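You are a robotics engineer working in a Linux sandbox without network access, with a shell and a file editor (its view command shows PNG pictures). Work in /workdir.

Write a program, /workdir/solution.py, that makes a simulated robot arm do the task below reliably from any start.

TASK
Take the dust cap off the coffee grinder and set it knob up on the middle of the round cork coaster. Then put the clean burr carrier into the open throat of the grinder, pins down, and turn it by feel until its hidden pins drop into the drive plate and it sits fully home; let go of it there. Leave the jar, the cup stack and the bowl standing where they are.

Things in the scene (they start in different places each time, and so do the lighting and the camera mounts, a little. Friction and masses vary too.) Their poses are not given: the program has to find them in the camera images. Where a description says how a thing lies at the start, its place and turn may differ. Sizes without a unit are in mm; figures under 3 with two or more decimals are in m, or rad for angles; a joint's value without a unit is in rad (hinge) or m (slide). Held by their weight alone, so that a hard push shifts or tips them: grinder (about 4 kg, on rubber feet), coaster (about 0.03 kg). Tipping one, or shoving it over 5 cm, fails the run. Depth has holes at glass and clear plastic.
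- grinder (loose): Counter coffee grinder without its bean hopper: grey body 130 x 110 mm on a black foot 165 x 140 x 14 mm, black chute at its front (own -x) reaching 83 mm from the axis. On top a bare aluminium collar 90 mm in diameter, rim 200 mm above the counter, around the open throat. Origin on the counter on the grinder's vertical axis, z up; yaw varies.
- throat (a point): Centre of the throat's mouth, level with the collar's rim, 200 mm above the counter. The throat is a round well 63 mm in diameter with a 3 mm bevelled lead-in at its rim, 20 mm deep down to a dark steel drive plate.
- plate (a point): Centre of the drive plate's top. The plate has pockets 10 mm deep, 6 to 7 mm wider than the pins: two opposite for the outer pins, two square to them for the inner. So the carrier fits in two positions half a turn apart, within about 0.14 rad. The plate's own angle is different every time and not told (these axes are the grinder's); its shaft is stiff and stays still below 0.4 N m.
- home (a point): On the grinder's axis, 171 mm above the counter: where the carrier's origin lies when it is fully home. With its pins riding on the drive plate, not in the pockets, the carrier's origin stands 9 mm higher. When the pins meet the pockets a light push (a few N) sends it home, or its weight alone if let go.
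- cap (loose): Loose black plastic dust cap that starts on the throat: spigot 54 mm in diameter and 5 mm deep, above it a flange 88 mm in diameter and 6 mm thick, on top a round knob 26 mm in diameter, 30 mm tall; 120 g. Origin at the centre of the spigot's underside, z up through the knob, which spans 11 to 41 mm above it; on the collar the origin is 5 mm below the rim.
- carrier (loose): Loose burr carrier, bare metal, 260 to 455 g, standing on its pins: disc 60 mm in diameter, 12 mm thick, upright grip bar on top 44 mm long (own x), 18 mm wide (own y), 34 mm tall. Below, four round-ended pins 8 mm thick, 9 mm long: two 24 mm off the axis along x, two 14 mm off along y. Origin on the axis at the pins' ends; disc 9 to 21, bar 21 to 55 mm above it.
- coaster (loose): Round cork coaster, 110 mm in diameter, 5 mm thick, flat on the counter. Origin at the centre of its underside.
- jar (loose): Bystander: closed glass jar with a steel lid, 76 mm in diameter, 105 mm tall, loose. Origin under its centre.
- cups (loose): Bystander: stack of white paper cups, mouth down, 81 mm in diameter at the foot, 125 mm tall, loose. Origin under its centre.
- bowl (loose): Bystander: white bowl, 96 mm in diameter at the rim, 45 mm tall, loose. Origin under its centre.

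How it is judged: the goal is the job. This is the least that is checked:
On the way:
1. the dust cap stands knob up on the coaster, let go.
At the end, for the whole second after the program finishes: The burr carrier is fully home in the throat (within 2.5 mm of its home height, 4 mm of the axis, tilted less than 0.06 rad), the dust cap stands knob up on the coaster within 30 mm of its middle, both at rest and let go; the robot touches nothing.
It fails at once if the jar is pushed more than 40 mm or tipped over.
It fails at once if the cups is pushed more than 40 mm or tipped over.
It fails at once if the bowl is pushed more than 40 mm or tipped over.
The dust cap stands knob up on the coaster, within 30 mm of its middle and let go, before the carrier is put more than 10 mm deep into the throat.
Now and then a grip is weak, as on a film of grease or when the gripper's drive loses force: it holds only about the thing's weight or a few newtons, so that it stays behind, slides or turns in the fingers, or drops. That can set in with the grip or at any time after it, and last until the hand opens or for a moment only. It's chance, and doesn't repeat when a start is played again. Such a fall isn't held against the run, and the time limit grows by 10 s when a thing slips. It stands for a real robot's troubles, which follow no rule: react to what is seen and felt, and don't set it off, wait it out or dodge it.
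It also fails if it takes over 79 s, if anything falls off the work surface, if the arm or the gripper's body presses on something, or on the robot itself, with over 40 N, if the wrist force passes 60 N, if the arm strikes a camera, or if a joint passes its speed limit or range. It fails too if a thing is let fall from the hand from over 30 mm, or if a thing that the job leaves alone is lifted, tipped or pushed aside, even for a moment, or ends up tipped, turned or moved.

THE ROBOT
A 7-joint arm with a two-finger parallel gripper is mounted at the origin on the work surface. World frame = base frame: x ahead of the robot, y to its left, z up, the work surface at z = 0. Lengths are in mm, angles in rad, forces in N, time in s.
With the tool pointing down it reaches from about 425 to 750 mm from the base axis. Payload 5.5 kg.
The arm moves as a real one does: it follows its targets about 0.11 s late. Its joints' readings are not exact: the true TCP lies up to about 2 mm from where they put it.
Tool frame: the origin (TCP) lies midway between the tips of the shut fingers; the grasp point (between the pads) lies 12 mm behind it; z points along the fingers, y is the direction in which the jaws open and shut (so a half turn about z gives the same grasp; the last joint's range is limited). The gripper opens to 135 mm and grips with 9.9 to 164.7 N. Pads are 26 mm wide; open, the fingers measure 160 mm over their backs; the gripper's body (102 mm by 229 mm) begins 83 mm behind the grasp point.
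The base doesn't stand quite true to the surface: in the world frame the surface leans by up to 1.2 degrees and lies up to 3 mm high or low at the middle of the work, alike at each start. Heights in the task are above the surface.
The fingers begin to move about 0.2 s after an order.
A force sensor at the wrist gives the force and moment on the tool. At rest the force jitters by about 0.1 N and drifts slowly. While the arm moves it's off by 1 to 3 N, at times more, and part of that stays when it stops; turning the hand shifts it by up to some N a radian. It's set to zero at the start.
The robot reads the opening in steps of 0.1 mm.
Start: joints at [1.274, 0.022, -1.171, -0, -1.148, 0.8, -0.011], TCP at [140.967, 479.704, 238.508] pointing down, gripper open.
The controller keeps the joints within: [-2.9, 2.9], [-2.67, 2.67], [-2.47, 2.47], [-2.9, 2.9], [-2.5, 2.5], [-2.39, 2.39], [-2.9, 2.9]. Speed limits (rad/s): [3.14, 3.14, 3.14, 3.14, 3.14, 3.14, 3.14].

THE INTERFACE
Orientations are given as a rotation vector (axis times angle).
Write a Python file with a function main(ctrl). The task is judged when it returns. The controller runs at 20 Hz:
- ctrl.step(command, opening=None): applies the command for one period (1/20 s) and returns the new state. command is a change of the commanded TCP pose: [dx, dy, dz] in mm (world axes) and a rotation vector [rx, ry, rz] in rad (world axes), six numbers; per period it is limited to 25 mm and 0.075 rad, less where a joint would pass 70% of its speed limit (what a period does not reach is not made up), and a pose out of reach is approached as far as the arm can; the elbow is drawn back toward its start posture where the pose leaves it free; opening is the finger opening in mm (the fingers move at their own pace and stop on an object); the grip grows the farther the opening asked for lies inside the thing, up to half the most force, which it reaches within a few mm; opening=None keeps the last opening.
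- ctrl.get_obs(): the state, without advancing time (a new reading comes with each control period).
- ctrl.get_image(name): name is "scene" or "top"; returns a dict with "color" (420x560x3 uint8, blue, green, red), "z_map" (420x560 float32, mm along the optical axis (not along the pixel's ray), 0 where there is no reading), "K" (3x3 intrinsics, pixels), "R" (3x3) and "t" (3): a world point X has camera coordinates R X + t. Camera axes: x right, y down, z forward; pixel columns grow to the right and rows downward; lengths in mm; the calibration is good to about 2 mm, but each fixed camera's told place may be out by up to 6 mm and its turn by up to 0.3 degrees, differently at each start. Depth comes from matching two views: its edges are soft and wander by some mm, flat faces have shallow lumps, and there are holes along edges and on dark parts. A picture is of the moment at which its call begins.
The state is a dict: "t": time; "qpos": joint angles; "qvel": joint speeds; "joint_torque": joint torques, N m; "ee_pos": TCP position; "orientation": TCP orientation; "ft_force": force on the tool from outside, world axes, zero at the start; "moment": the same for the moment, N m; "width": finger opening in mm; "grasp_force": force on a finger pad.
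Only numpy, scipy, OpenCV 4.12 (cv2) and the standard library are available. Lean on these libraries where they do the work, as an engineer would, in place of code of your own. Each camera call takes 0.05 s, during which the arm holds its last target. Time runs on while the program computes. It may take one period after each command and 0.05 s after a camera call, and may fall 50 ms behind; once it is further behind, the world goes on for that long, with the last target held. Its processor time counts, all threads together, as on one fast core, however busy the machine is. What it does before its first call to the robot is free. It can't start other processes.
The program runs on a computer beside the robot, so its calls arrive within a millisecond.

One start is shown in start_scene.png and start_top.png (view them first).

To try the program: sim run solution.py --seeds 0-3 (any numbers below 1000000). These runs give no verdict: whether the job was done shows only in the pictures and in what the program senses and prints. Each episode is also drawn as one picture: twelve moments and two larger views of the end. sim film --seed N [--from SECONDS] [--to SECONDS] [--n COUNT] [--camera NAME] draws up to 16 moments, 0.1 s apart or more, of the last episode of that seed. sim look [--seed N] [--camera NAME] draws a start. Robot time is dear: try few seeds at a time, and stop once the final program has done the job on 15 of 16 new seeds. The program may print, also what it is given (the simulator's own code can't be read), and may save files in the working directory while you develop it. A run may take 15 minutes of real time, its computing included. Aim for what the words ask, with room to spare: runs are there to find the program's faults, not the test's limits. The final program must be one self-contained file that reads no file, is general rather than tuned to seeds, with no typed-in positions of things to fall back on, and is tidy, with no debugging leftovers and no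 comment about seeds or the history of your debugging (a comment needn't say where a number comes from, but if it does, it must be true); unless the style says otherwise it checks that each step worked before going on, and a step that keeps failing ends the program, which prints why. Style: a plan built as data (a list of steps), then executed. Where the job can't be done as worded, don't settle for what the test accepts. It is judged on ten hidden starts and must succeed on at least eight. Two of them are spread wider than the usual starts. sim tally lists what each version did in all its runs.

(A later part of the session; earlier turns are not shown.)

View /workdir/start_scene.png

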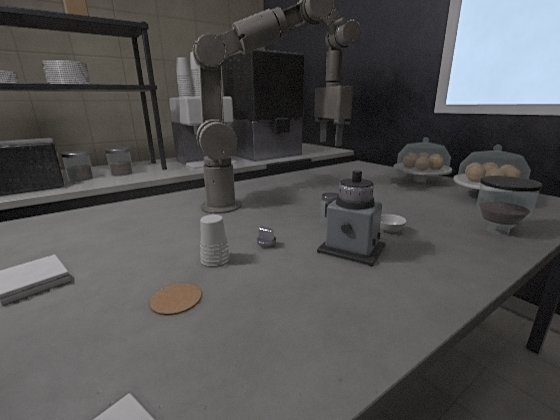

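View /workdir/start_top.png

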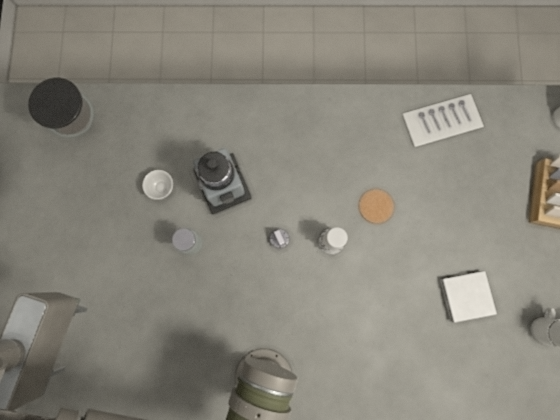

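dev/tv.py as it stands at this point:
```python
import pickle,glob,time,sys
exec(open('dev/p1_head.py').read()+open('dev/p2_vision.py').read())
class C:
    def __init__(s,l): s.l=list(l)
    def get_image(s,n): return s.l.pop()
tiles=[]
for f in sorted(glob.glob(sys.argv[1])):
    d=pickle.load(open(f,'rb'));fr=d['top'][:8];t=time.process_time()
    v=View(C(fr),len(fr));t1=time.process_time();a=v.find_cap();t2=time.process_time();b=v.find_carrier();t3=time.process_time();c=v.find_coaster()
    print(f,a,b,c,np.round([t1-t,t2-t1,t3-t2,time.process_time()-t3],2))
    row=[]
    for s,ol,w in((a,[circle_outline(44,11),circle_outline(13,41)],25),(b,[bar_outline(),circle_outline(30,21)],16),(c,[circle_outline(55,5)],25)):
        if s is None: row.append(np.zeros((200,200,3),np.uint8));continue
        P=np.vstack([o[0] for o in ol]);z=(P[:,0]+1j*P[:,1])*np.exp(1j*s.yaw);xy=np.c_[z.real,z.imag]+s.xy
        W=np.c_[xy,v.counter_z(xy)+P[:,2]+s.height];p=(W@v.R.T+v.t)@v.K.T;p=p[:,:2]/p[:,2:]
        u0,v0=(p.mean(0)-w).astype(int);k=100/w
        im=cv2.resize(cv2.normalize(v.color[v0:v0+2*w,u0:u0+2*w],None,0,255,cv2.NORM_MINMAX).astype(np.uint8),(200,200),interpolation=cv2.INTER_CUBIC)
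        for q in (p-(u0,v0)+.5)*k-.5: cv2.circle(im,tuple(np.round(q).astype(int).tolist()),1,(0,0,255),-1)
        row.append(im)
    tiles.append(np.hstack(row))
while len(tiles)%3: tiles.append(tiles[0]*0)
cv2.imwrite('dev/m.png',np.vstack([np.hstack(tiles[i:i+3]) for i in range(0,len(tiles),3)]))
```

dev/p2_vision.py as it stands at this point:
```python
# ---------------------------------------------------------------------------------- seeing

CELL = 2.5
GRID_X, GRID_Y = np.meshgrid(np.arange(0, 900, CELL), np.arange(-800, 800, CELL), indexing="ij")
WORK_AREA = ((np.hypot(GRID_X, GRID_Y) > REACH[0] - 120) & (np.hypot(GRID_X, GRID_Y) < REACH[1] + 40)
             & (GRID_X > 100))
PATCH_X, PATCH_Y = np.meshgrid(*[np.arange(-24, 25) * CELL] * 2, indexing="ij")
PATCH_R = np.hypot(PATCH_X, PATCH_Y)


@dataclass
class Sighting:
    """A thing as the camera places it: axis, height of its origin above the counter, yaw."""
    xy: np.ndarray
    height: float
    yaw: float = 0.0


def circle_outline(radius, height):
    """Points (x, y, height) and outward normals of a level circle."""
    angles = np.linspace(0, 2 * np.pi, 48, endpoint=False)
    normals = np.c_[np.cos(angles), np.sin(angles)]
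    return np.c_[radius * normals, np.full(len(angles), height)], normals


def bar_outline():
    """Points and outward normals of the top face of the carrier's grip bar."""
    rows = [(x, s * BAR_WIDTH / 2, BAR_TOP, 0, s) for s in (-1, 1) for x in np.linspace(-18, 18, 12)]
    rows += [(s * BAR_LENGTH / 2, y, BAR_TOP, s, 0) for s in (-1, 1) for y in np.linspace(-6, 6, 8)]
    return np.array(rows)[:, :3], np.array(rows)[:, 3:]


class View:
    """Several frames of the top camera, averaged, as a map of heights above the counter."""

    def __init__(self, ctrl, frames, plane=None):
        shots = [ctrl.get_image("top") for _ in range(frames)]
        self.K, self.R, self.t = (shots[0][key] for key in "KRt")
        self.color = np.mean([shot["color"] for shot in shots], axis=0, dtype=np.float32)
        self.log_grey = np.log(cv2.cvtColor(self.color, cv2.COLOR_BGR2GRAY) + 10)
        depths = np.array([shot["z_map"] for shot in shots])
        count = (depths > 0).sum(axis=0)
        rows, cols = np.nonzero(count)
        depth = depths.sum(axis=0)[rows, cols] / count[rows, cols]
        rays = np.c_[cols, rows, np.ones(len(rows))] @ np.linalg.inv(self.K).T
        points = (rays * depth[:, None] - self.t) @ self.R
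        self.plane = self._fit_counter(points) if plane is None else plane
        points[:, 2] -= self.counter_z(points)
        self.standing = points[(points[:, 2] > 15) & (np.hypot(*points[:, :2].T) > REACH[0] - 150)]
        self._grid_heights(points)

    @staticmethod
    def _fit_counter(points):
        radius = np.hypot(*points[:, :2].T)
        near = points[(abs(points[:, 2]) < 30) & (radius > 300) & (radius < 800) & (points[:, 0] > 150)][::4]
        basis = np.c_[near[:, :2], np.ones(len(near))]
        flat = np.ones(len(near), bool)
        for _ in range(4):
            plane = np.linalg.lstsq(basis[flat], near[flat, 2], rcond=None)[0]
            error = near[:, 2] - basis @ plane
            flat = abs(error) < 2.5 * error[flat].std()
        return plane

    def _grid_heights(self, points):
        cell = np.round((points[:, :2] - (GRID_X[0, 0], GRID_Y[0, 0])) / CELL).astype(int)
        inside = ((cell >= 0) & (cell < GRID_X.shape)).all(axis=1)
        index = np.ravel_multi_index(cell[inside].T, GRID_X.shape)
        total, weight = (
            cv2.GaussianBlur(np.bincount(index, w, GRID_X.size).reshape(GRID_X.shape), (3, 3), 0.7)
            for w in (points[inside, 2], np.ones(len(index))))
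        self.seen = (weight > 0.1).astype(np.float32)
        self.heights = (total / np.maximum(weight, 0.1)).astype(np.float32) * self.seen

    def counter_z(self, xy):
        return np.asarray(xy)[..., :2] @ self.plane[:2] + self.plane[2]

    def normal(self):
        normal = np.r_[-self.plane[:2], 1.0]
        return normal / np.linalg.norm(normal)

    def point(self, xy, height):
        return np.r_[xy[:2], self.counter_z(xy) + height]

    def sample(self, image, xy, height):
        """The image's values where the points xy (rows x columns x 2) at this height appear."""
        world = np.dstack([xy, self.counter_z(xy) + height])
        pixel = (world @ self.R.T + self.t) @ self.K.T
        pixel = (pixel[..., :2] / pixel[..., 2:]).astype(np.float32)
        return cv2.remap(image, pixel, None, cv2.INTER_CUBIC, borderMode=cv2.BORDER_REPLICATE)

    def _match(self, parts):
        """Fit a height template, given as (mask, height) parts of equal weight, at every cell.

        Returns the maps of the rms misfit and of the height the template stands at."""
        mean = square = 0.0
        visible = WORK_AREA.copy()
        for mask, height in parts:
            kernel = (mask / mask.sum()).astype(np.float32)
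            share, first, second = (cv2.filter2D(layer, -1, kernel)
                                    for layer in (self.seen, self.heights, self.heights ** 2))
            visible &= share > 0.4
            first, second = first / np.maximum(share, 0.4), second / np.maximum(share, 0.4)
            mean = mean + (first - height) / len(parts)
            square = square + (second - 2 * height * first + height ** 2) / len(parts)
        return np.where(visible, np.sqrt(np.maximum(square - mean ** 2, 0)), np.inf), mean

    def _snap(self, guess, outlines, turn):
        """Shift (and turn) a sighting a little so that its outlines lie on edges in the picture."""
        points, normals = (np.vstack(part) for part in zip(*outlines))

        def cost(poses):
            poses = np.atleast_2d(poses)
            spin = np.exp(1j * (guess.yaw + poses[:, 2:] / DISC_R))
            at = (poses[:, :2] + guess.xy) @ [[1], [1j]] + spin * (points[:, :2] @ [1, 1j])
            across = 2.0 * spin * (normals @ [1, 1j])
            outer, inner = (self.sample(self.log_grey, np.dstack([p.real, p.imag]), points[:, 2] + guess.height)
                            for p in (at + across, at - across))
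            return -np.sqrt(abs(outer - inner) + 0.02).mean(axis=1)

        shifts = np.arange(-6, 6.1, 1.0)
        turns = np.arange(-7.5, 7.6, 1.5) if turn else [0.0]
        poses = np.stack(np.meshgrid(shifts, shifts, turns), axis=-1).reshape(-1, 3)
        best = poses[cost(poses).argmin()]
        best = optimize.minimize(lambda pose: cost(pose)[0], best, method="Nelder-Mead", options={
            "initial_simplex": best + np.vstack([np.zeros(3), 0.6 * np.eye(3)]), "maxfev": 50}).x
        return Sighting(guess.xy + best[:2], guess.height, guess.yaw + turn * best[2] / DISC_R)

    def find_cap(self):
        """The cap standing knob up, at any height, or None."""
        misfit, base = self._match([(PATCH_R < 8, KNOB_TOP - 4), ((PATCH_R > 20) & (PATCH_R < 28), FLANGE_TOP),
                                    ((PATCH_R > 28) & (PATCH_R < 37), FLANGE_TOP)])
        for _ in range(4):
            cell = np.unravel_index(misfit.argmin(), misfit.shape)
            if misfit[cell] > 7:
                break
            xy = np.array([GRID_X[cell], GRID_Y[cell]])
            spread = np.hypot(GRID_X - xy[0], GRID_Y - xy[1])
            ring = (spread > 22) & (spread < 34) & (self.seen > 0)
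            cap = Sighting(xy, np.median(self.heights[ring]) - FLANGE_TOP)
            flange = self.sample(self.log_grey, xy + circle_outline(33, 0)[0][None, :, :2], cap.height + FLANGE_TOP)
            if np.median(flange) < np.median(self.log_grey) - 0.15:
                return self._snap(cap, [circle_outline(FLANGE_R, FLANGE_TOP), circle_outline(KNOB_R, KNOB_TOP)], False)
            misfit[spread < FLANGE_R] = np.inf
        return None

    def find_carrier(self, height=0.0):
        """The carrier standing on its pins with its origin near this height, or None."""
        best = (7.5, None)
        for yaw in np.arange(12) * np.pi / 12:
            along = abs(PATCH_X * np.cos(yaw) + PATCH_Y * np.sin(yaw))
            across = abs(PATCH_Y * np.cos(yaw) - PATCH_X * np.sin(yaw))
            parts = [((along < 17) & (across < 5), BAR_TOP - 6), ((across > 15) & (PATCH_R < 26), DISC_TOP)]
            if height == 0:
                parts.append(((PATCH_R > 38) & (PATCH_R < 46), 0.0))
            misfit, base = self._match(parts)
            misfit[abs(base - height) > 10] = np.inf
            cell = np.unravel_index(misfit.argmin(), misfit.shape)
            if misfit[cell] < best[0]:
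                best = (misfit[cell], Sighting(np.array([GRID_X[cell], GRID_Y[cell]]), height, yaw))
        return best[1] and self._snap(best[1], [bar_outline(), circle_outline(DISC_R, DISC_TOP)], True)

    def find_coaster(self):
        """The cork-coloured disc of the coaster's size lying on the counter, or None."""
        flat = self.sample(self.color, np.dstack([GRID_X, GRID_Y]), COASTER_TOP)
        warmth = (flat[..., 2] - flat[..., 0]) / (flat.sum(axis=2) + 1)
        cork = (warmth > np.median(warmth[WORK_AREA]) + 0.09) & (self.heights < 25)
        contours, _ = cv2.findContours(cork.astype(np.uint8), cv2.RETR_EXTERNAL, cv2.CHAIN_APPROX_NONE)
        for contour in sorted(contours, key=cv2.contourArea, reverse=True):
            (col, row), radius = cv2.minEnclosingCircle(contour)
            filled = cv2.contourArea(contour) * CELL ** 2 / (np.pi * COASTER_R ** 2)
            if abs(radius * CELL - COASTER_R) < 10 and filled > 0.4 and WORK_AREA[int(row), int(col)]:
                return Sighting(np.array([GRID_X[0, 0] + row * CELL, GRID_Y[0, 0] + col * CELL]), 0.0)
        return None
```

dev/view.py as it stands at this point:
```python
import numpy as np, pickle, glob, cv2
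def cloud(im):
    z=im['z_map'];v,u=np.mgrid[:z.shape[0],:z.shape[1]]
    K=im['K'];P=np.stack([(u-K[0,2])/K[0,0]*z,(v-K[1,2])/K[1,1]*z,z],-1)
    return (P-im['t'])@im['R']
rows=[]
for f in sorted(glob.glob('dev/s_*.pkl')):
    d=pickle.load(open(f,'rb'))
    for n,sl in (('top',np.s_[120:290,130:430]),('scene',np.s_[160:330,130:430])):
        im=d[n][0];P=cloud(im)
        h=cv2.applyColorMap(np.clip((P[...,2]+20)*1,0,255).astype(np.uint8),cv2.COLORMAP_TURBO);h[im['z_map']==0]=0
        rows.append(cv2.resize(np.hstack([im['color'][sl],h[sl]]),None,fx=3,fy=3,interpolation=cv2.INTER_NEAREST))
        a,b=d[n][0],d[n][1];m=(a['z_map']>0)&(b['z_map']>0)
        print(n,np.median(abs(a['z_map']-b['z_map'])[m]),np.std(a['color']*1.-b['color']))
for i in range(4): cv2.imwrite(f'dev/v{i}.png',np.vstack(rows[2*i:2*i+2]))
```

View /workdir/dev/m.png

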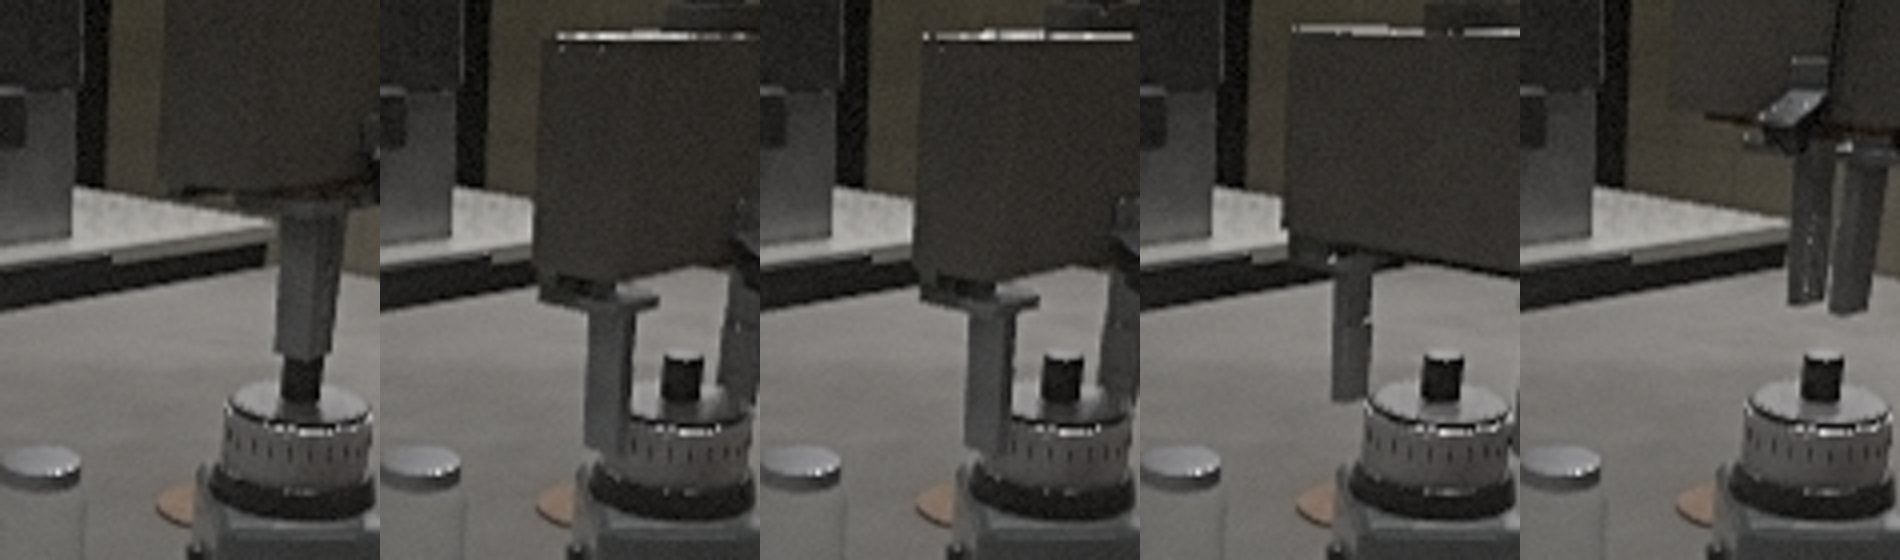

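```bash
cd /workdir; python3 - <<'E'
s=open('dev/p2_vision.py').read()
s=s.replace('''    def _match(self, parts):
        """Fit a height template, given as (mask, height) parts of equal weight, at every cell.
''','''    def _match(self, parts, window=np.s_[:, :]):
        """Fit a height template, given as (mask, height) parts of equal weight, at each cell.
''').replace('''        visible = WORK_AREA.copy()
''','''        visible, seen, heights = WORK_AREA[window].copy(), self.seen[window], self.heights[window]
''').replace('''            share, first, second = (cv2.filter2D(layer, -1, kernel)
                                    for layer in (self.seen, self.heights, self.heights ** 2))
''','''            share, first, second = (cv2.filter2D(layer, -1, kernel) for layer in (seen, heights, heights ** 2))
''')
a=s.index('    def find_carrier');b=s.index('    def find_coaster')
s=s[:a]+'''    def find_carrier(self, height=0.0):
        """The carrier standing on its pins with its origin near this height, or None."""
        templates = []
        for yaw in np.arange(12) * np.pi / 12:
            along = abs(PATCH_X * np.cos(yaw) + PATCH_Y * np.sin(yaw))
            across = abs(PATCH_Y * np.cos(yaw) - PATCH_X * np.sin(yaw))
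            parts = [((along < 17) & (across < 5), BAR_TOP - 6), ((across > 15) & (PATCH_R < 26), DISC_TOP),
                     ((PATCH_R > 36) & (PATCH_R < 43), RIM - height if height else 0.0)]
            templates.append((yaw, parts))
        labels, _ = ndimage.label(WORK_AREA & (abs(self.heights - height - BAR_TOP + 6) < 12))
        best = (8.0, None)
        for box in ndimage.find_objects(labels):
            if not 30 < np.hypot(*[side.stop - side.start for side in box]) * CELL < 160:
                continue
            window = tuple(slice(max(side.start - 20, 0), side.stop + 20) for side in box)
            for yaw, parts in templates:
                misfit, base = self._match(parts, window)
                misfit[abs(base - height) > 12] = np.inf
                cell = np.unravel_index(misfit.argmin(), misfit.shape)
                if misfit[cell] < best[0]:
                    xy = np.array([GRID_X[window][cell], GRID_Y[window][cell]])
                    best = (misfit[cell], Sighting(xy, height, yaw))
        return best[1] and self._snap(best[1], [bar_outline(), circle_outline(DISC_R, DISC_TOP)], True)

    def clearance(self, xy, height, yaw, opening, own_radius):
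        """Least gap from the hand, with its TCP at this place and height, to the things around."""
        offset = self.standing[:, :2] - xy
        other = np.hypot(*offset.T) > own_radius + 10
        local = abs(offset @ np.c_[heading(yaw)[:2], heading(yaw + np.pi / 2)[:2]])
        gap = np.inf
        for half, floor in ((BODY_HALF, height + BODY_ABOVE_TCP - 6),
                            ((FINGER_HALF_WIDTH, opening / 2 + FINGER_THICKNESS), height + 2)):
            outside = np.maximum(local[other & (self.standing[:, 2] > floor)] - half, 0)
            gap = min(gap, np.hypot(*outside.T).min(initial=np.inf))
        return gap

'''+s[b:]
s=s.replace('np.arange(-24, 25)','np.arange(-18, 19)')
open('dev/p2_vision.py','w').write(s)
E
OMP_NUM_THREADS=1 python3 dev/tv.py 'dev/s_*.pkl'
cat > dev/p3_arm.py <<'E'
# ---------------------------------------------------------------------------------- moving

class Arm:
    """The hand, kept square to the counter. At yaw = azimuth the last joint is at mid-range."""

    def __init__(self, ctrl):
        self.ctrl = ctrl
        self.state = ctrl.get_obs()
        self.up = UP
        self.holding = None
        self.tares = []
        self._adopt_reading()
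        self.tare()

    @property
    def position(self):
        return self.state["ee_pos"]

    @property
    def width(self):
        return self.state["width"]

    def _adopt_reading(self):
        """Take the measured pose as the commanded one."""
        self.target = self.position.copy()
        self.rotation = Rotation.from_rotvec(self.state["orientation"])
        self.yaw = azimuth(self.position) - self.state["qpos"][6]
        self.yaw = self.felt_yaw()

    def felt_yaw(self):
        back = Rotation.from_rotvec(self.state["orientation"]).apply([-1, 0, 0])
        return self.yaw + wrap(azimuth(back) - self.yaw)

    def step(self, shift=(0, 0, 0), turn=0.0, opening=None):
        """One control period. Raises the carrying step's failure if the thing held is gone."""
        self.yaw += turn
        side = np.cross(self.up, heading(self.yaw))
        side /= np.linalg.norm(side)
        wanted = Rotation.from_matrix(np.c_[np.cross(self.up, side), side, -self.up])
        spin = (wanted * self.rotation.inv()).as_rotvec()
        self.rotation, self.target = wanted, self.target + shift
        self.state = self.ctrl.step(np.r_[shift, spin], opening)
        if self.holding and self.width < self.holding.width - 4:
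            lost, self.holding = self.holding, None
            raise Failed(f"the {lost.name} slipped out of the fingers", f"find {lost.name}")

    def wait(self, seconds):
        for _ in range(round(seconds / DT)):
            self.step()

    def tare(self):
        """Zero the force, touching nothing. The sensor's offset turns with the hand: fit that too."""
        readings = []
        for _ in range(4):
            self.step()
            readings.append(self.state["ft_force"])
        self.zero, self.zero_yaw = np.mean(readings, axis=0), self.felt_yaw()
        self.tares.append((1.0, np.exp(1j * self.zero_yaw), self.zero[0] + 1j * self.zero[1]))
        table = np.array(self.tares)
        self.turning_offset = np.linalg.lstsq(table[:, :2], table[:, 2], rcond=0.05)[0][1]

    def force(self):
        drift = self.turning_offset * (np.exp(1j * self.felt_yaw()) - np.exp(1j * self.zero_yaw))
        return self.state["ft_force"] - self.zero - (drift.real, drift.imag, 0)

    def move(self, goal, yaw=None, speed=300.0, opening=None):
        """Go to a pose along an arc about the base, with smooth ramps."""
        start, end = (np.array([np.hypot(*p[:2]), azimuth(p), p[2]]) for p in (self.target, goal))
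        change = end - start
        turn = 0.0 if yaw is None else yaw - self.yaw
        length = np.linalg.norm(change * (1, max(start[0], end[0]), 1))
        cruise = max(length / speed, abs(turn) / 1.4, np.sqrt(length / 1200))
        ramp = np.hanning(int(np.clip(cruise / DT, 3, 7)) + 2)[1:-1]
        shares = np.convolve(np.ones(int(cruise / DT) + 1), ramp)
        shares /= shares.sum()
        for share, done in zip(shares, np.cumsum(shares)):
            radius, angle, z = start + done * change
            self.step(radius * heading(angle) + z * UP - self.target, share * turn, opening)

    def settle(self):
        """Let the arm catch up with its target; make up for any motion the controller dropped."""
        for _ in range(3):
            self.wait(0.25)
            goal, yaw = self.target, self.yaw
            if np.linalg.norm(self.position - goal) < 3 and abs(self.felt_yaw() - yaw) < 0.04:
                return
            self.wait(0.2)
            self._adopt_reading()
            self.move(goal, yaw, speed=100)
        raise Failed(f"the arm cannot reach {np.round(goal)}")

    def set_fingers(self, opening):
        """Order an opening and wait until the fingers are there or have stopped."""
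        for period in range(40):
            before = self.width
            self.step(opening=opening)
            if abs(self.width - opening) < 0.6 or (period > 6 and abs(self.width - before) < 0.15):
                return

    def touch(self, direction, distance, speed=10.0, threshold=1.5):
        """Advance until something pushes back, then ease off. Returns the TCP at contact, or None."""
        for _ in range(int(np.ceil(distance / speed / DT))):
            self.step(direction * speed * DT)
            if -self.force() @ direction > threshold:
                contact = self.position.copy()
                self.step(-direction * min((self.target - contact) @ direction + 1.5, 10))
                return contact
        return None

    def yield_step(self, push, speed, shift=(0, 0, 0), turn=0.0):
        """One period of pressing down with about `push` N while giving way sideways."""
        force = self.force()
        load = force @ self.up
        sideways = force - load * self.up
        sideways *= max(1 - 1.0 / max(np.linalg.norm(sideways), 1e-6), 0)
        sink = speed if load < 1.0 else max(0.6 * (push - load), -15.0)
        self.step(shift + DT * (np.clip(0.9 * sideways, -10, 10) - sink * self.up), turn)
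        return load

    def press(self, floor, push=5.0):
        """Sink, giving way sideways, until the hand rests on something or is down to z = floor."""
        trail = []
        for _ in range(160):
            trail.append((self.position[2], self.yield_step(push, 14.0)))
            heights, loads = np.array(trail[-8:]).T
            if self.position[2] < floor or (len(trail) > 8 and np.ptp(heights) < 0.25 and loads.mean() > push / 2):
                break
        return self.position[2]

    def nearest_yaw(self, point, yaw):
        """Of the equivalent yaws half a turn apart, the nearest one the wrist allows at this point."""
        options = azimuth(point) + wrap(yaw - azimuth(point), np.pi) + np.pi * np.arange(-1, 2)
        options = options[abs(options - azimuth(point)) < WRIST_RANGE]
        return options[abs(options - self.yaw).argmin()]


E
cat > dev/p4_job.py <<'E'
# ---------------------------------------------------------------------------------- the job

TRAVEL_HEIGHT = 262.0
GRIP_GAP = 1.5
SQUEEZE = 8.0
LOOSE_OPENING = BAR_WIDTH + 6
SEARCH_TURN = np.pi + 0.5


@dataclass
class Hold:
    """A thing in the hand: the width gripped and the TCP's height above the thing's origin."""
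    name: str
    width: float
    hang: float


class Job:
    """The steps of the plan, and what is known about the scene."""

    def __init__(self, ctrl):
        self.ctrl = ctrl
        self.arm = Arm(ctrl)
        self.start_azimuth = azimuth(self.arm.position)
        self.correction = np.zeros(3)
        self.view = self.cap = self.carrier = self.coaster = self.cap_at_start = self.throat = None

    def locate(self, xy, height):
        """Where the arm finds the point that the camera puts at xy and this height."""
        return self.view.point(xy, height) + self.correction

    def level(self, point):
        """Height of an arm point above the counter."""
        return point[2] - self.locate(point, 0)[2]

    def on_axis(self, height):
        """The point of the grinder's axis at this height above the counter."""
        return self.throat + (height - RIM) * self.arm.up

    def rise(self, speed=300.0):
        arm = self.arm
        if self.level(arm.target) < TRAVEL_HEIGHT - 5:
            arm.move(arm.target + (TRAVEL_HEIGHT - self.level(arm.target)) * arm.up, speed=speed)

    def travel(self, point, yaw, opening=None, speed=400.0):
        """Rise above all the things and go over a point."""
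        self.rise()
        self.arm.move(point + (TRAVEL_HEIGHT - self.level(point)) * self.arm.up, yaw, speed, opening)

    def roomiest_yaw(self, xy, height, opening, own_radius):
        """A yaw at which the hand has room at this place, turning no more than that takes."""
        yaws = [self.arm.nearest_yaw(xy, self.arm.yaw + turn) for turn in np.arange(24) * np.pi / 24]
        gaps = [self.view.clearance(xy, height, yaw, opening, own_radius) for yaw in yaws]
        gap, yaw = max(zip(gaps, yaws), key=lambda pair: min(pair[0], 35) - abs(pair[1] - self.arm.yaw))
        if gap < 4:
            raise Failed("there is no room for the hand")
        return yaw

    def look_past_arm(self, point, toward):
        """Swing the arm out of the camera's way, as near azimuth `toward` as may be, and look."""
        arm, there = self.arm, azimuth(point)
        if abs(toward - there) < 0.65:
            toward = there + 0.65 * np.sign(toward - there if abs(there) < 0.5 else -there)
        spot = self.locate(np.mean(REACH) * heading(toward), 0)
        self.travel(spot, arm.yaw + toward - azimuth(arm.target))
        return View(self.ctrl, 4, self.view.plane)

    def search(self, finder):
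        """Look for a thing last seen at the hand; failing that, with the arm back at the start."""
        here = self.arm.target
        self.arm.set_fingers(50)
        found = finder(self.look_past_arm(here, azimuth(here) + 0.01))
        return found or finder(self.look_past_arm(-heading(0), self.start_azimuth))

    def close_on(self, name, width, hang):
        arm = self.arm
        arm.set_fingers(width - SQUEEZE)
        arm.wait(0.1)
        if abs(arm.width - width) > 2.5:
            raise Failed(f"the fingers closed to {arm.width:.1f} mm, not {width:.0f} mm", f"find {name}")
        arm.holding = Hold(name, width, hang)

    def let_go(self, opening):
        self.arm.holding = None
        self.arm.set_fingers(opening)

    def reach_down(self, name, point, yaw, opening, feel):
        """Bring the open fingers down around a handle: to `point`, or by feel to the face there."""
        arm = self.arm
        self.travel(point, yaw, opening)
        arm.move(point + 45 * arm.up)
        arm.settle()
        arm.tare()
        early = arm.touch(-arm.up, 38 if feel else 45, speed=45, threshold=4)
        if early is not None or (feel and arm.touch(-arm.up, 16) is None):
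            raise Failed(f"the {name} is not where it was seen", f"find {name}")

    def survey(self):
        self.view = View(self.ctrl, 6)
        self.cap, self.carrier, self.coaster = self.view.find_cap(), self.view.find_carrier(), self.view.find_coaster()
        for name in ("cap", "carrier", "coaster"):
            if getattr(self, name) is None:
                raise Failed(f"the {name} is not to be seen")
        if abs(self.cap.height - (RIM - SPIGOT)) > 8:
            raise Failed("the cap is not on the grinder")
        self.cap.height = RIM - SPIGOT
        self.cap_at_start = self.cap
        self.arm.up = self.view.normal()

    def feel_height(self):
        """Touch the top of the knob with the shut fingers."""
        arm = self.arm
        knob = self.view.point(self.cap.xy, self.cap.height + KNOB_TOP)
        self.travel(knob, azimuth(knob) + 0.8, opening=0)
        arm.move(knob + 13 * arm.up)
        arm.settle()
        arm.tare()
        contact = arm.touch(-arm.up, 28, speed=12)
        if contact is None:
            raise Failed("the knob was not felt")
        self.correction[2] = contact[2] - knob[2]

    def feel_collar(self):
        """Straddle the collar and touch it from four sides to find the grinder's axis."""
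        arm = self.arm
        seen = self.locate(self.cap.xy, RIM - 12)
        centre, first = seen.copy(), azimuth(seen) + 0.8
        arm.move(self.locate(self.cap.xy, RIM + KNOB_TOP + 2), first)
        arm.set_fingers(130)
        arm.move(centre, speed=150)
        for yaw in (first, first - np.pi / 2):
            arm.move(centre, yaw)
            arm.set_fingers(114)
            arm.tare()
            side, play = heading(yaw + np.pi / 2), arm.width - 2 * COLLAR_R
            near = arm.touch(side, play + 3, speed=9, threshold=1.2)
            if near is None:
                raise Failed("the collar was not felt")
            arm.move(near - (play - 4) * side, speed=100)
            far = arm.touch(-side, 8, speed=7, threshold=1.2)
            if far is None or abs((near - far) @ side - play) > 3:
                raise Failed("what was felt is not as wide as the collar")
            centre += ((near + far) / 2 - centre) @ side * side
            arm.move(centre, speed=100, opening=130 if yaw == first else None)
        self.correction += centre - seen
        self.throat = centre + 12 * arm.up

    def find_cap(self):
        self.cap = self.search(View.find_cap)
        if self.cap is None:
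            raise Failed("the cap is nowhere to be seen standing knob up")

    def grip_cap(self):
        arm, cap = self.arm, self.cap
        flange = self.locate(cap.xy, cap.height + FLANGE_TOP)
        if cap is self.cap_at_start and np.linalg.norm(arm.target[:2] - flange[:2]) < 5:
            arm.move(flange + 4 * arm.up, speed=150)
            self.close_on("cap", 2 * KNOB_R, FLANGE_TOP + 4)
            return
        yaw = self.roomiest_yaw(cap.xy, cap.height + FLANGE_TOP, 50, FLANGE_R)
        self.reach_down("cap", flange, yaw, 50, feel=True)
        self.close_on("cap", 2 * KNOB_R, FLANGE_TOP + GRIP_GAP)

    def place_cap(self):
        arm = self.arm
        height = COASTER_TOP + arm.holding.hang
        rest = self.locate(self.coaster.xy, height)
        yaw = self.roomiest_yaw(self.coaster.xy, height, 44, COASTER_R)
        self.rise(speed=200)
        self.travel(rest, yaw, speed=300)
        arm.move(rest + 36 * arm.up)
        arm.settle()
        arm.tare()
        if arm.touch(-arm.up, 29, speed=40, threshold=3) is None and arm.touch(-arm.up, 16, threshold=2.5) is None:
            raise Failed("the cap did not meet the coaster")
        arm.step(-1.2 * arm.up)
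        self.let_go(44)

    def check_cap(self):
        cap = self.look_past_arm(self.coaster.xy, azimuth(self.carrier.xy)).find_cap()
        if cap is None or np.linalg.norm(cap.xy - self.coaster.xy) > 15 or cap.height > COASTER_TOP + 8:
            raise Failed("the cap is not standing on the middle of the coaster", "find cap")

    def find_carrier(self):
        self.carrier = self.search(lambda view: view.find_carrier() or view.find_carrier(HOME + PIN_DROP))
        if self.carrier is None:
            raise Failed("the carrier is nowhere to be seen standing on its pins")

    def grip_carrier(self):
        """Grip the bar low across its width; if the hand has no room, higher up or by its ends."""
        carrier = self.carrier
        grips = [(0, BAR_WIDTH, 0), (0, BAR_WIDTH, 16), (np.pi / 2, BAR_LENGTH, 6), (np.pi / 2, BAR_LENGTH, 16)]
        if carrier.height:
            grips = [(0, BAR_WIDTH, 6)]
        gaps = [self.view.clearance(carrier.xy, carrier.height + DISC_TOP + lift, carrier.yaw + turn, width + 20, DISC_R)
                for turn, width, lift in grips]
        choice = np.minimum(gaps, 8).argmax()
        if gaps[choice] < 3:
            raise Failed("there is no room for the hand at the carrier")
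        turn, width, lift = grips[choice]
        point = self.locate(carrier.xy, carrier.height + DISC_TOP + lift)
        self.reach_down("carrier", point, self.arm.nearest_yaw(point, carrier.yaw + turn), width + 20, feel=not lift)
        self.close_on("carrier", width, DISC_TOP + (lift or GRIP_GAP))

    def centre_in_throat(self):
        """Feel for the throat's wall on four sides with the carrier, and go to the middle."""
        arm = self.arm
        arm.move(arm.position + 1.5 * arm.up)
        for side in (heading(arm.yaw), heading(arm.yaw + np.pi / 2)):
            near, far = (arm.touch(sign * side, 28, speed=8, threshold=2) for sign in (1, -1))
            if near is None or far is None:
                raise Failed("the carrier is not in the throat's mouth")
            arm.move((near + far) / 2, speed=50)

    def insert_carrier(self):
        """Lower the carrier into the throat until its pins meet the drive plate."""
        arm, hold = self.arm, self.arm.holding
        riding = self.on_axis(HOME + PIN_DROP + hold.hang)
        starts = azimuth(riding) + np.array([-1, 1]) * SEARCH_TURN / 2
        self.rise(speed=250)
        self.travel(riding, starts[abs(starts - arm.yaw).argmin()], speed=300)
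        arm.settle()
        arm.tare()
        arm.touch(-arm.up, arm.target[2] - riding[2] - 18, speed=35, threshold=3)
        if arm.press(riding[2] - 12) > riding[2] + 4:
            self.centre_in_throat()
            arm.press(riding[2] - 12)

    def feel_seat(self):
        """Loosen the fingers about the bar and touch the disc: the carrier's height, whatever the grip did."""
        arm = self.arm
        by_ends = arm.holding is not None and arm.holding.width == BAR_LENGTH
        arm.step(1.0 * arm.up)
        if by_ends:
            self.let_go(75)
            arm.move(self.on_axis(self.level(arm.target) + 3), arm.nearest_yaw(self.throat, arm.yaw + np.pi / 2))
            self.close_on("carrier", BAR_WIDTH, DISC_TOP)
        self.let_go(LOOSE_OPENING)
        arm.move(self.on_axis(self.level(arm.target) + 1))
        arm.tare()
        contact = arm.touch(-arm.up, self.level(arm.target) - HOME - DISC_TOP + 5, threshold=4)
        if contact is None:
            raise Failed("the carrier's disc was not felt in the throat", "find carrier")
        return self.level(contact) - DISC_TOP

    def turn_carrier(self):
        """Press lightly and turn about the throat's axis until the pins drop."""
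        arm = self.arm
        hold = arm.holding
        as_gripped = hold and hold.width == BAR_WIDTH and hold.hang == DISC_TOP + GRIP_GAP
        if not as_gripped or self.level(arm.position) - hold.hang > HOME + PIN_DROP + 3:
            height = self.feel_seat()
            if height < HOME + 3:
                return
            self.close_on("carrier", BAR_WIDTH, DISC_TOP + GRIP_GAP)
            if height > HOME + PIN_DROP + 3:
                raise Failed("the carrier is stuck in the throat's mouth", "insert carrier")
        sense = np.sign(azimuth(self.throat) - arm.yaw) or 1.0
        first, rate = arm.yaw, 0.0
        for _ in range(400):
            if self.level(arm.position) - arm.holding.hang < HOME + 3.5:
                arm.press(self.on_axis(HOME + DISC_TOP - 4)[2])
                return
            if abs(arm.yaw - first) > SEARCH_TURN or sense * (arm.yaw - azimuth(self.throat)) > WRIST_RANGE:
                break
            arm_of_tcp = (arm.target - self.on_axis(self.level(arm.target))) @ heading(arm.yaw) * heading(arm.yaw)
            turn = sense * rate * DT
            load = arm.yield_step(5.0, 10.0, turn * np.cross(arm.up, arm_of_tcp), turn)
            rate = min(rate + 0.15, 0.65) if load > 1.5 else 0.0
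        raise Failed("the pins did not find the pockets")

    def check_seat(self):
        height = self.feel_seat()
        if abs(height - HOME) > 2.5:
            raise Failed(f"the carrier stands {height - HOME:.1f} mm above home", "turn carrier")

    def withdraw(self):
        self.arm.move(self.on_axis(TRAVEL_HEIGHT + 10), speed=150)
        self.arm.settle()


@dataclass
class Step:
    name: str
    action: callable
    tries: int = 3
    only_to_recover: bool = False


PLAN = [
    Step("survey", Job.survey),
    Step("feel height", Job.feel_height),
    Step("feel collar", Job.feel_collar),
    Step("find cap", Job.find_cap, tries=2, only_to_recover=True),
    Step("grip cap", Job.grip_cap),
    Step("place cap", Job.place_cap),
    Step("check cap", Job.check_cap),
    Step("find carrier", Job.find_carrier, tries=2, only_to_recover=True),
    Step("grip carrier", Job.grip_carrier),
    Step("insert carrier", Job.insert_carrier),
    Step("turn carrier", Job.turn_carrier),
    Step("check seat", Job.check_seat),
    Step("withdraw", Job.withdraw),
]


def main(ctrl):
    job = Job(ctrl)
    names = [step.name for step in PLAN]
    failures = dict.fromkeys(names, 0)
    index, recovering = 0, False
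    while index < len(PLAN):
        step = PLAN[index]
        try:
            if recovering or not step.only_to_recover:
                step.action(job)
                print(f"{job.arm.state['t']:5.1f} s  {step.name}: done")
            index, recovering = index + 1, False
        except Failed as failure:
            print(f"{job.arm.state['t']:5.1f} s  {step.name}: {failure}")
            failures[step.name] += 1
            if failures[step.name] >= step.tries:
                print(f"Giving up: '{step.name}' keeps failing ({failure}).")
                return
            index, recovering = names.index(failure.resume or step.name), True
    print("The cap is on the coaster and the carrier is home.")
E
cat > dev/p5_log.py <<'E'


_main=main
def main(ctrl):
    import pickle,sys,traceback
    L={'log':[],'top':[],'marks':[]}
    class W:
        def get_obs(s): return ctrl.get_obs()
        def get_image(s,n):
            im=ctrl.get_image(n);L['top'].append(im);return im
        def step(s,c,o=None):
            st=ctrl.step(c,o);f=sys._getframe(1);a=f.f_locals.get('self')
            L['log'].append(dict(st,cmd=a.target,yaw=a.yaw,fn=f.f_back.f_code.co_name,up=f.f_back.f_back.f_code.co_name,zero=getattr(a,'zero',None),hold=a.holding and a.holding.name));return st
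    J=[];oi=Job.__init__
    def ni(s,c): J.append(s);oi(s,c)
    Job.__init__=ni
    fs=Job.feel_seat
    def nfs(s):
        h=fs(s);print('   seat',round(h-HOME,2));return h
    Job.feel_seat=nfs
    try: _main(W())
    except Exception: print(traceback.format_exc())
    j=J[0];L['top']=L['top'][::-1];L['throat']=j.throat
    name='%d_%d'%tuple(np.round(j.cap_at_start.xy/4)*4) if j.cap_at_start else 'x'
    c=j.carrier
    print('log',name,'corr',j.correction.round(1),'carrier',c and (c.xy.round(),round(c.yaw,2),round(j.view.clearance(c.xy,21,c.yaw,38,30),1)),'coaster',j.coaster and j.coaster.xy.round(),'toff',np.round(j.arm.turning_offset,1))
    pickle.dump(L,open('/workdir/dev/r_%s.pkl'%name,'wb'))
E
cat > dev/build.sh <<'E'
cd /workdir; cat dev/p1_head.py dev/p2_vision.py dev/p3_arm.py dev/p4_job.py > solution.py; cat solution.py dev/p5_log.py > dev/logged.py
E
sh dev/build.sh; sim run dev/logged.py --seeds 0
```

```text
dev/s_0_30417.pkl Sighting(xy=array([640.64735511,  -2.09060214]), height=np.float32(196.23486), yaw=np.float64(0.0)) Sighting(xy=array([ 531.79787809, -321.47408693]), height=0.0, yaw=np.float64(2.259399817756707)) Sighting(xy=array([433.75,  83.75]), height=0.0, yaw=0.0) [0.08 0.08 0.25 0.02]
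dev/s_1_30445.pkl Sighting(xy=array([631.72646257, -45.65744197]), height=np.float32(195.81012), yaw=np.float64(0.0)) Sighting(xy=array([513.08354501, 208.86373292]), height=0.0, yaw=np.float64(0.23774763196530896)) Sighting(xy=array([ 515.30578613, -214.17381287]), height=0.0, yaw=0.0) [0.06 0.08 0.28 0.02]
dev/s_2_30525.pkl Sighting(xy=array([646.69755714,  63.29874051]), height=np.float32(195.63663), yaw=np.float64(0.0)) Sighting(xy=array([616.69690875, 260.94316658]), height=0.0, yaw=np.float64(2.3882934212817966)) Sighting(xy=array([401.75579071, 261.81358337]), height=0.0, yaw=0.0) [0.04 0.08 0.08 0.02]
dev/s_3_30543.pkl Sighting(xy=array([655.50241488, -84.15308763]), height=np.float32(196.35947), yaw=np.float64(0.0)) Sighting(xy=array([616.07805184, 366.69043714]), height=0.0, yaw=np.float64(2.115918201770275)) Sighting(xy=array([ 501.79347992, -306.25      ]), height=0.0, yaw=0.0) [0.04 0.08 0.52 0.02]
seed 0: ran (42.5 s, 0.3 s of it while the program computed)
  peaks (forces smoothed over 0.04 s; joint_speed as a share of its limit): {'wrist_N': 30.78, 'joint_speed': 0.43}
  printed:
      0.2 s  survey: done
      5.7 s  feel height: done
     16.0 s  feel collar: done
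     17.1 s  grip cap: done
     22.7 s  place cap: done
     25.1 s  check cap: done
     30.3 s  grip carrier: done
     36.2 s  insert carrier: done
     38.6 s  turn carrier: done
       seat -0.06
     40.1 s  check seat: done
     41.2 s  withdraw: done
    The cap is on the coaster and the carrier is home.
    log 648_64 corr [ 0.5  2.9 -3.9] carrier (array([617., 261.]), np.float64(2.37), np.float64(29.2)) coaster [402. 262.] toff (9+0.7j)
seed 0 drawn, picture: /workdir/pics/film_6_0.png
1 run
```

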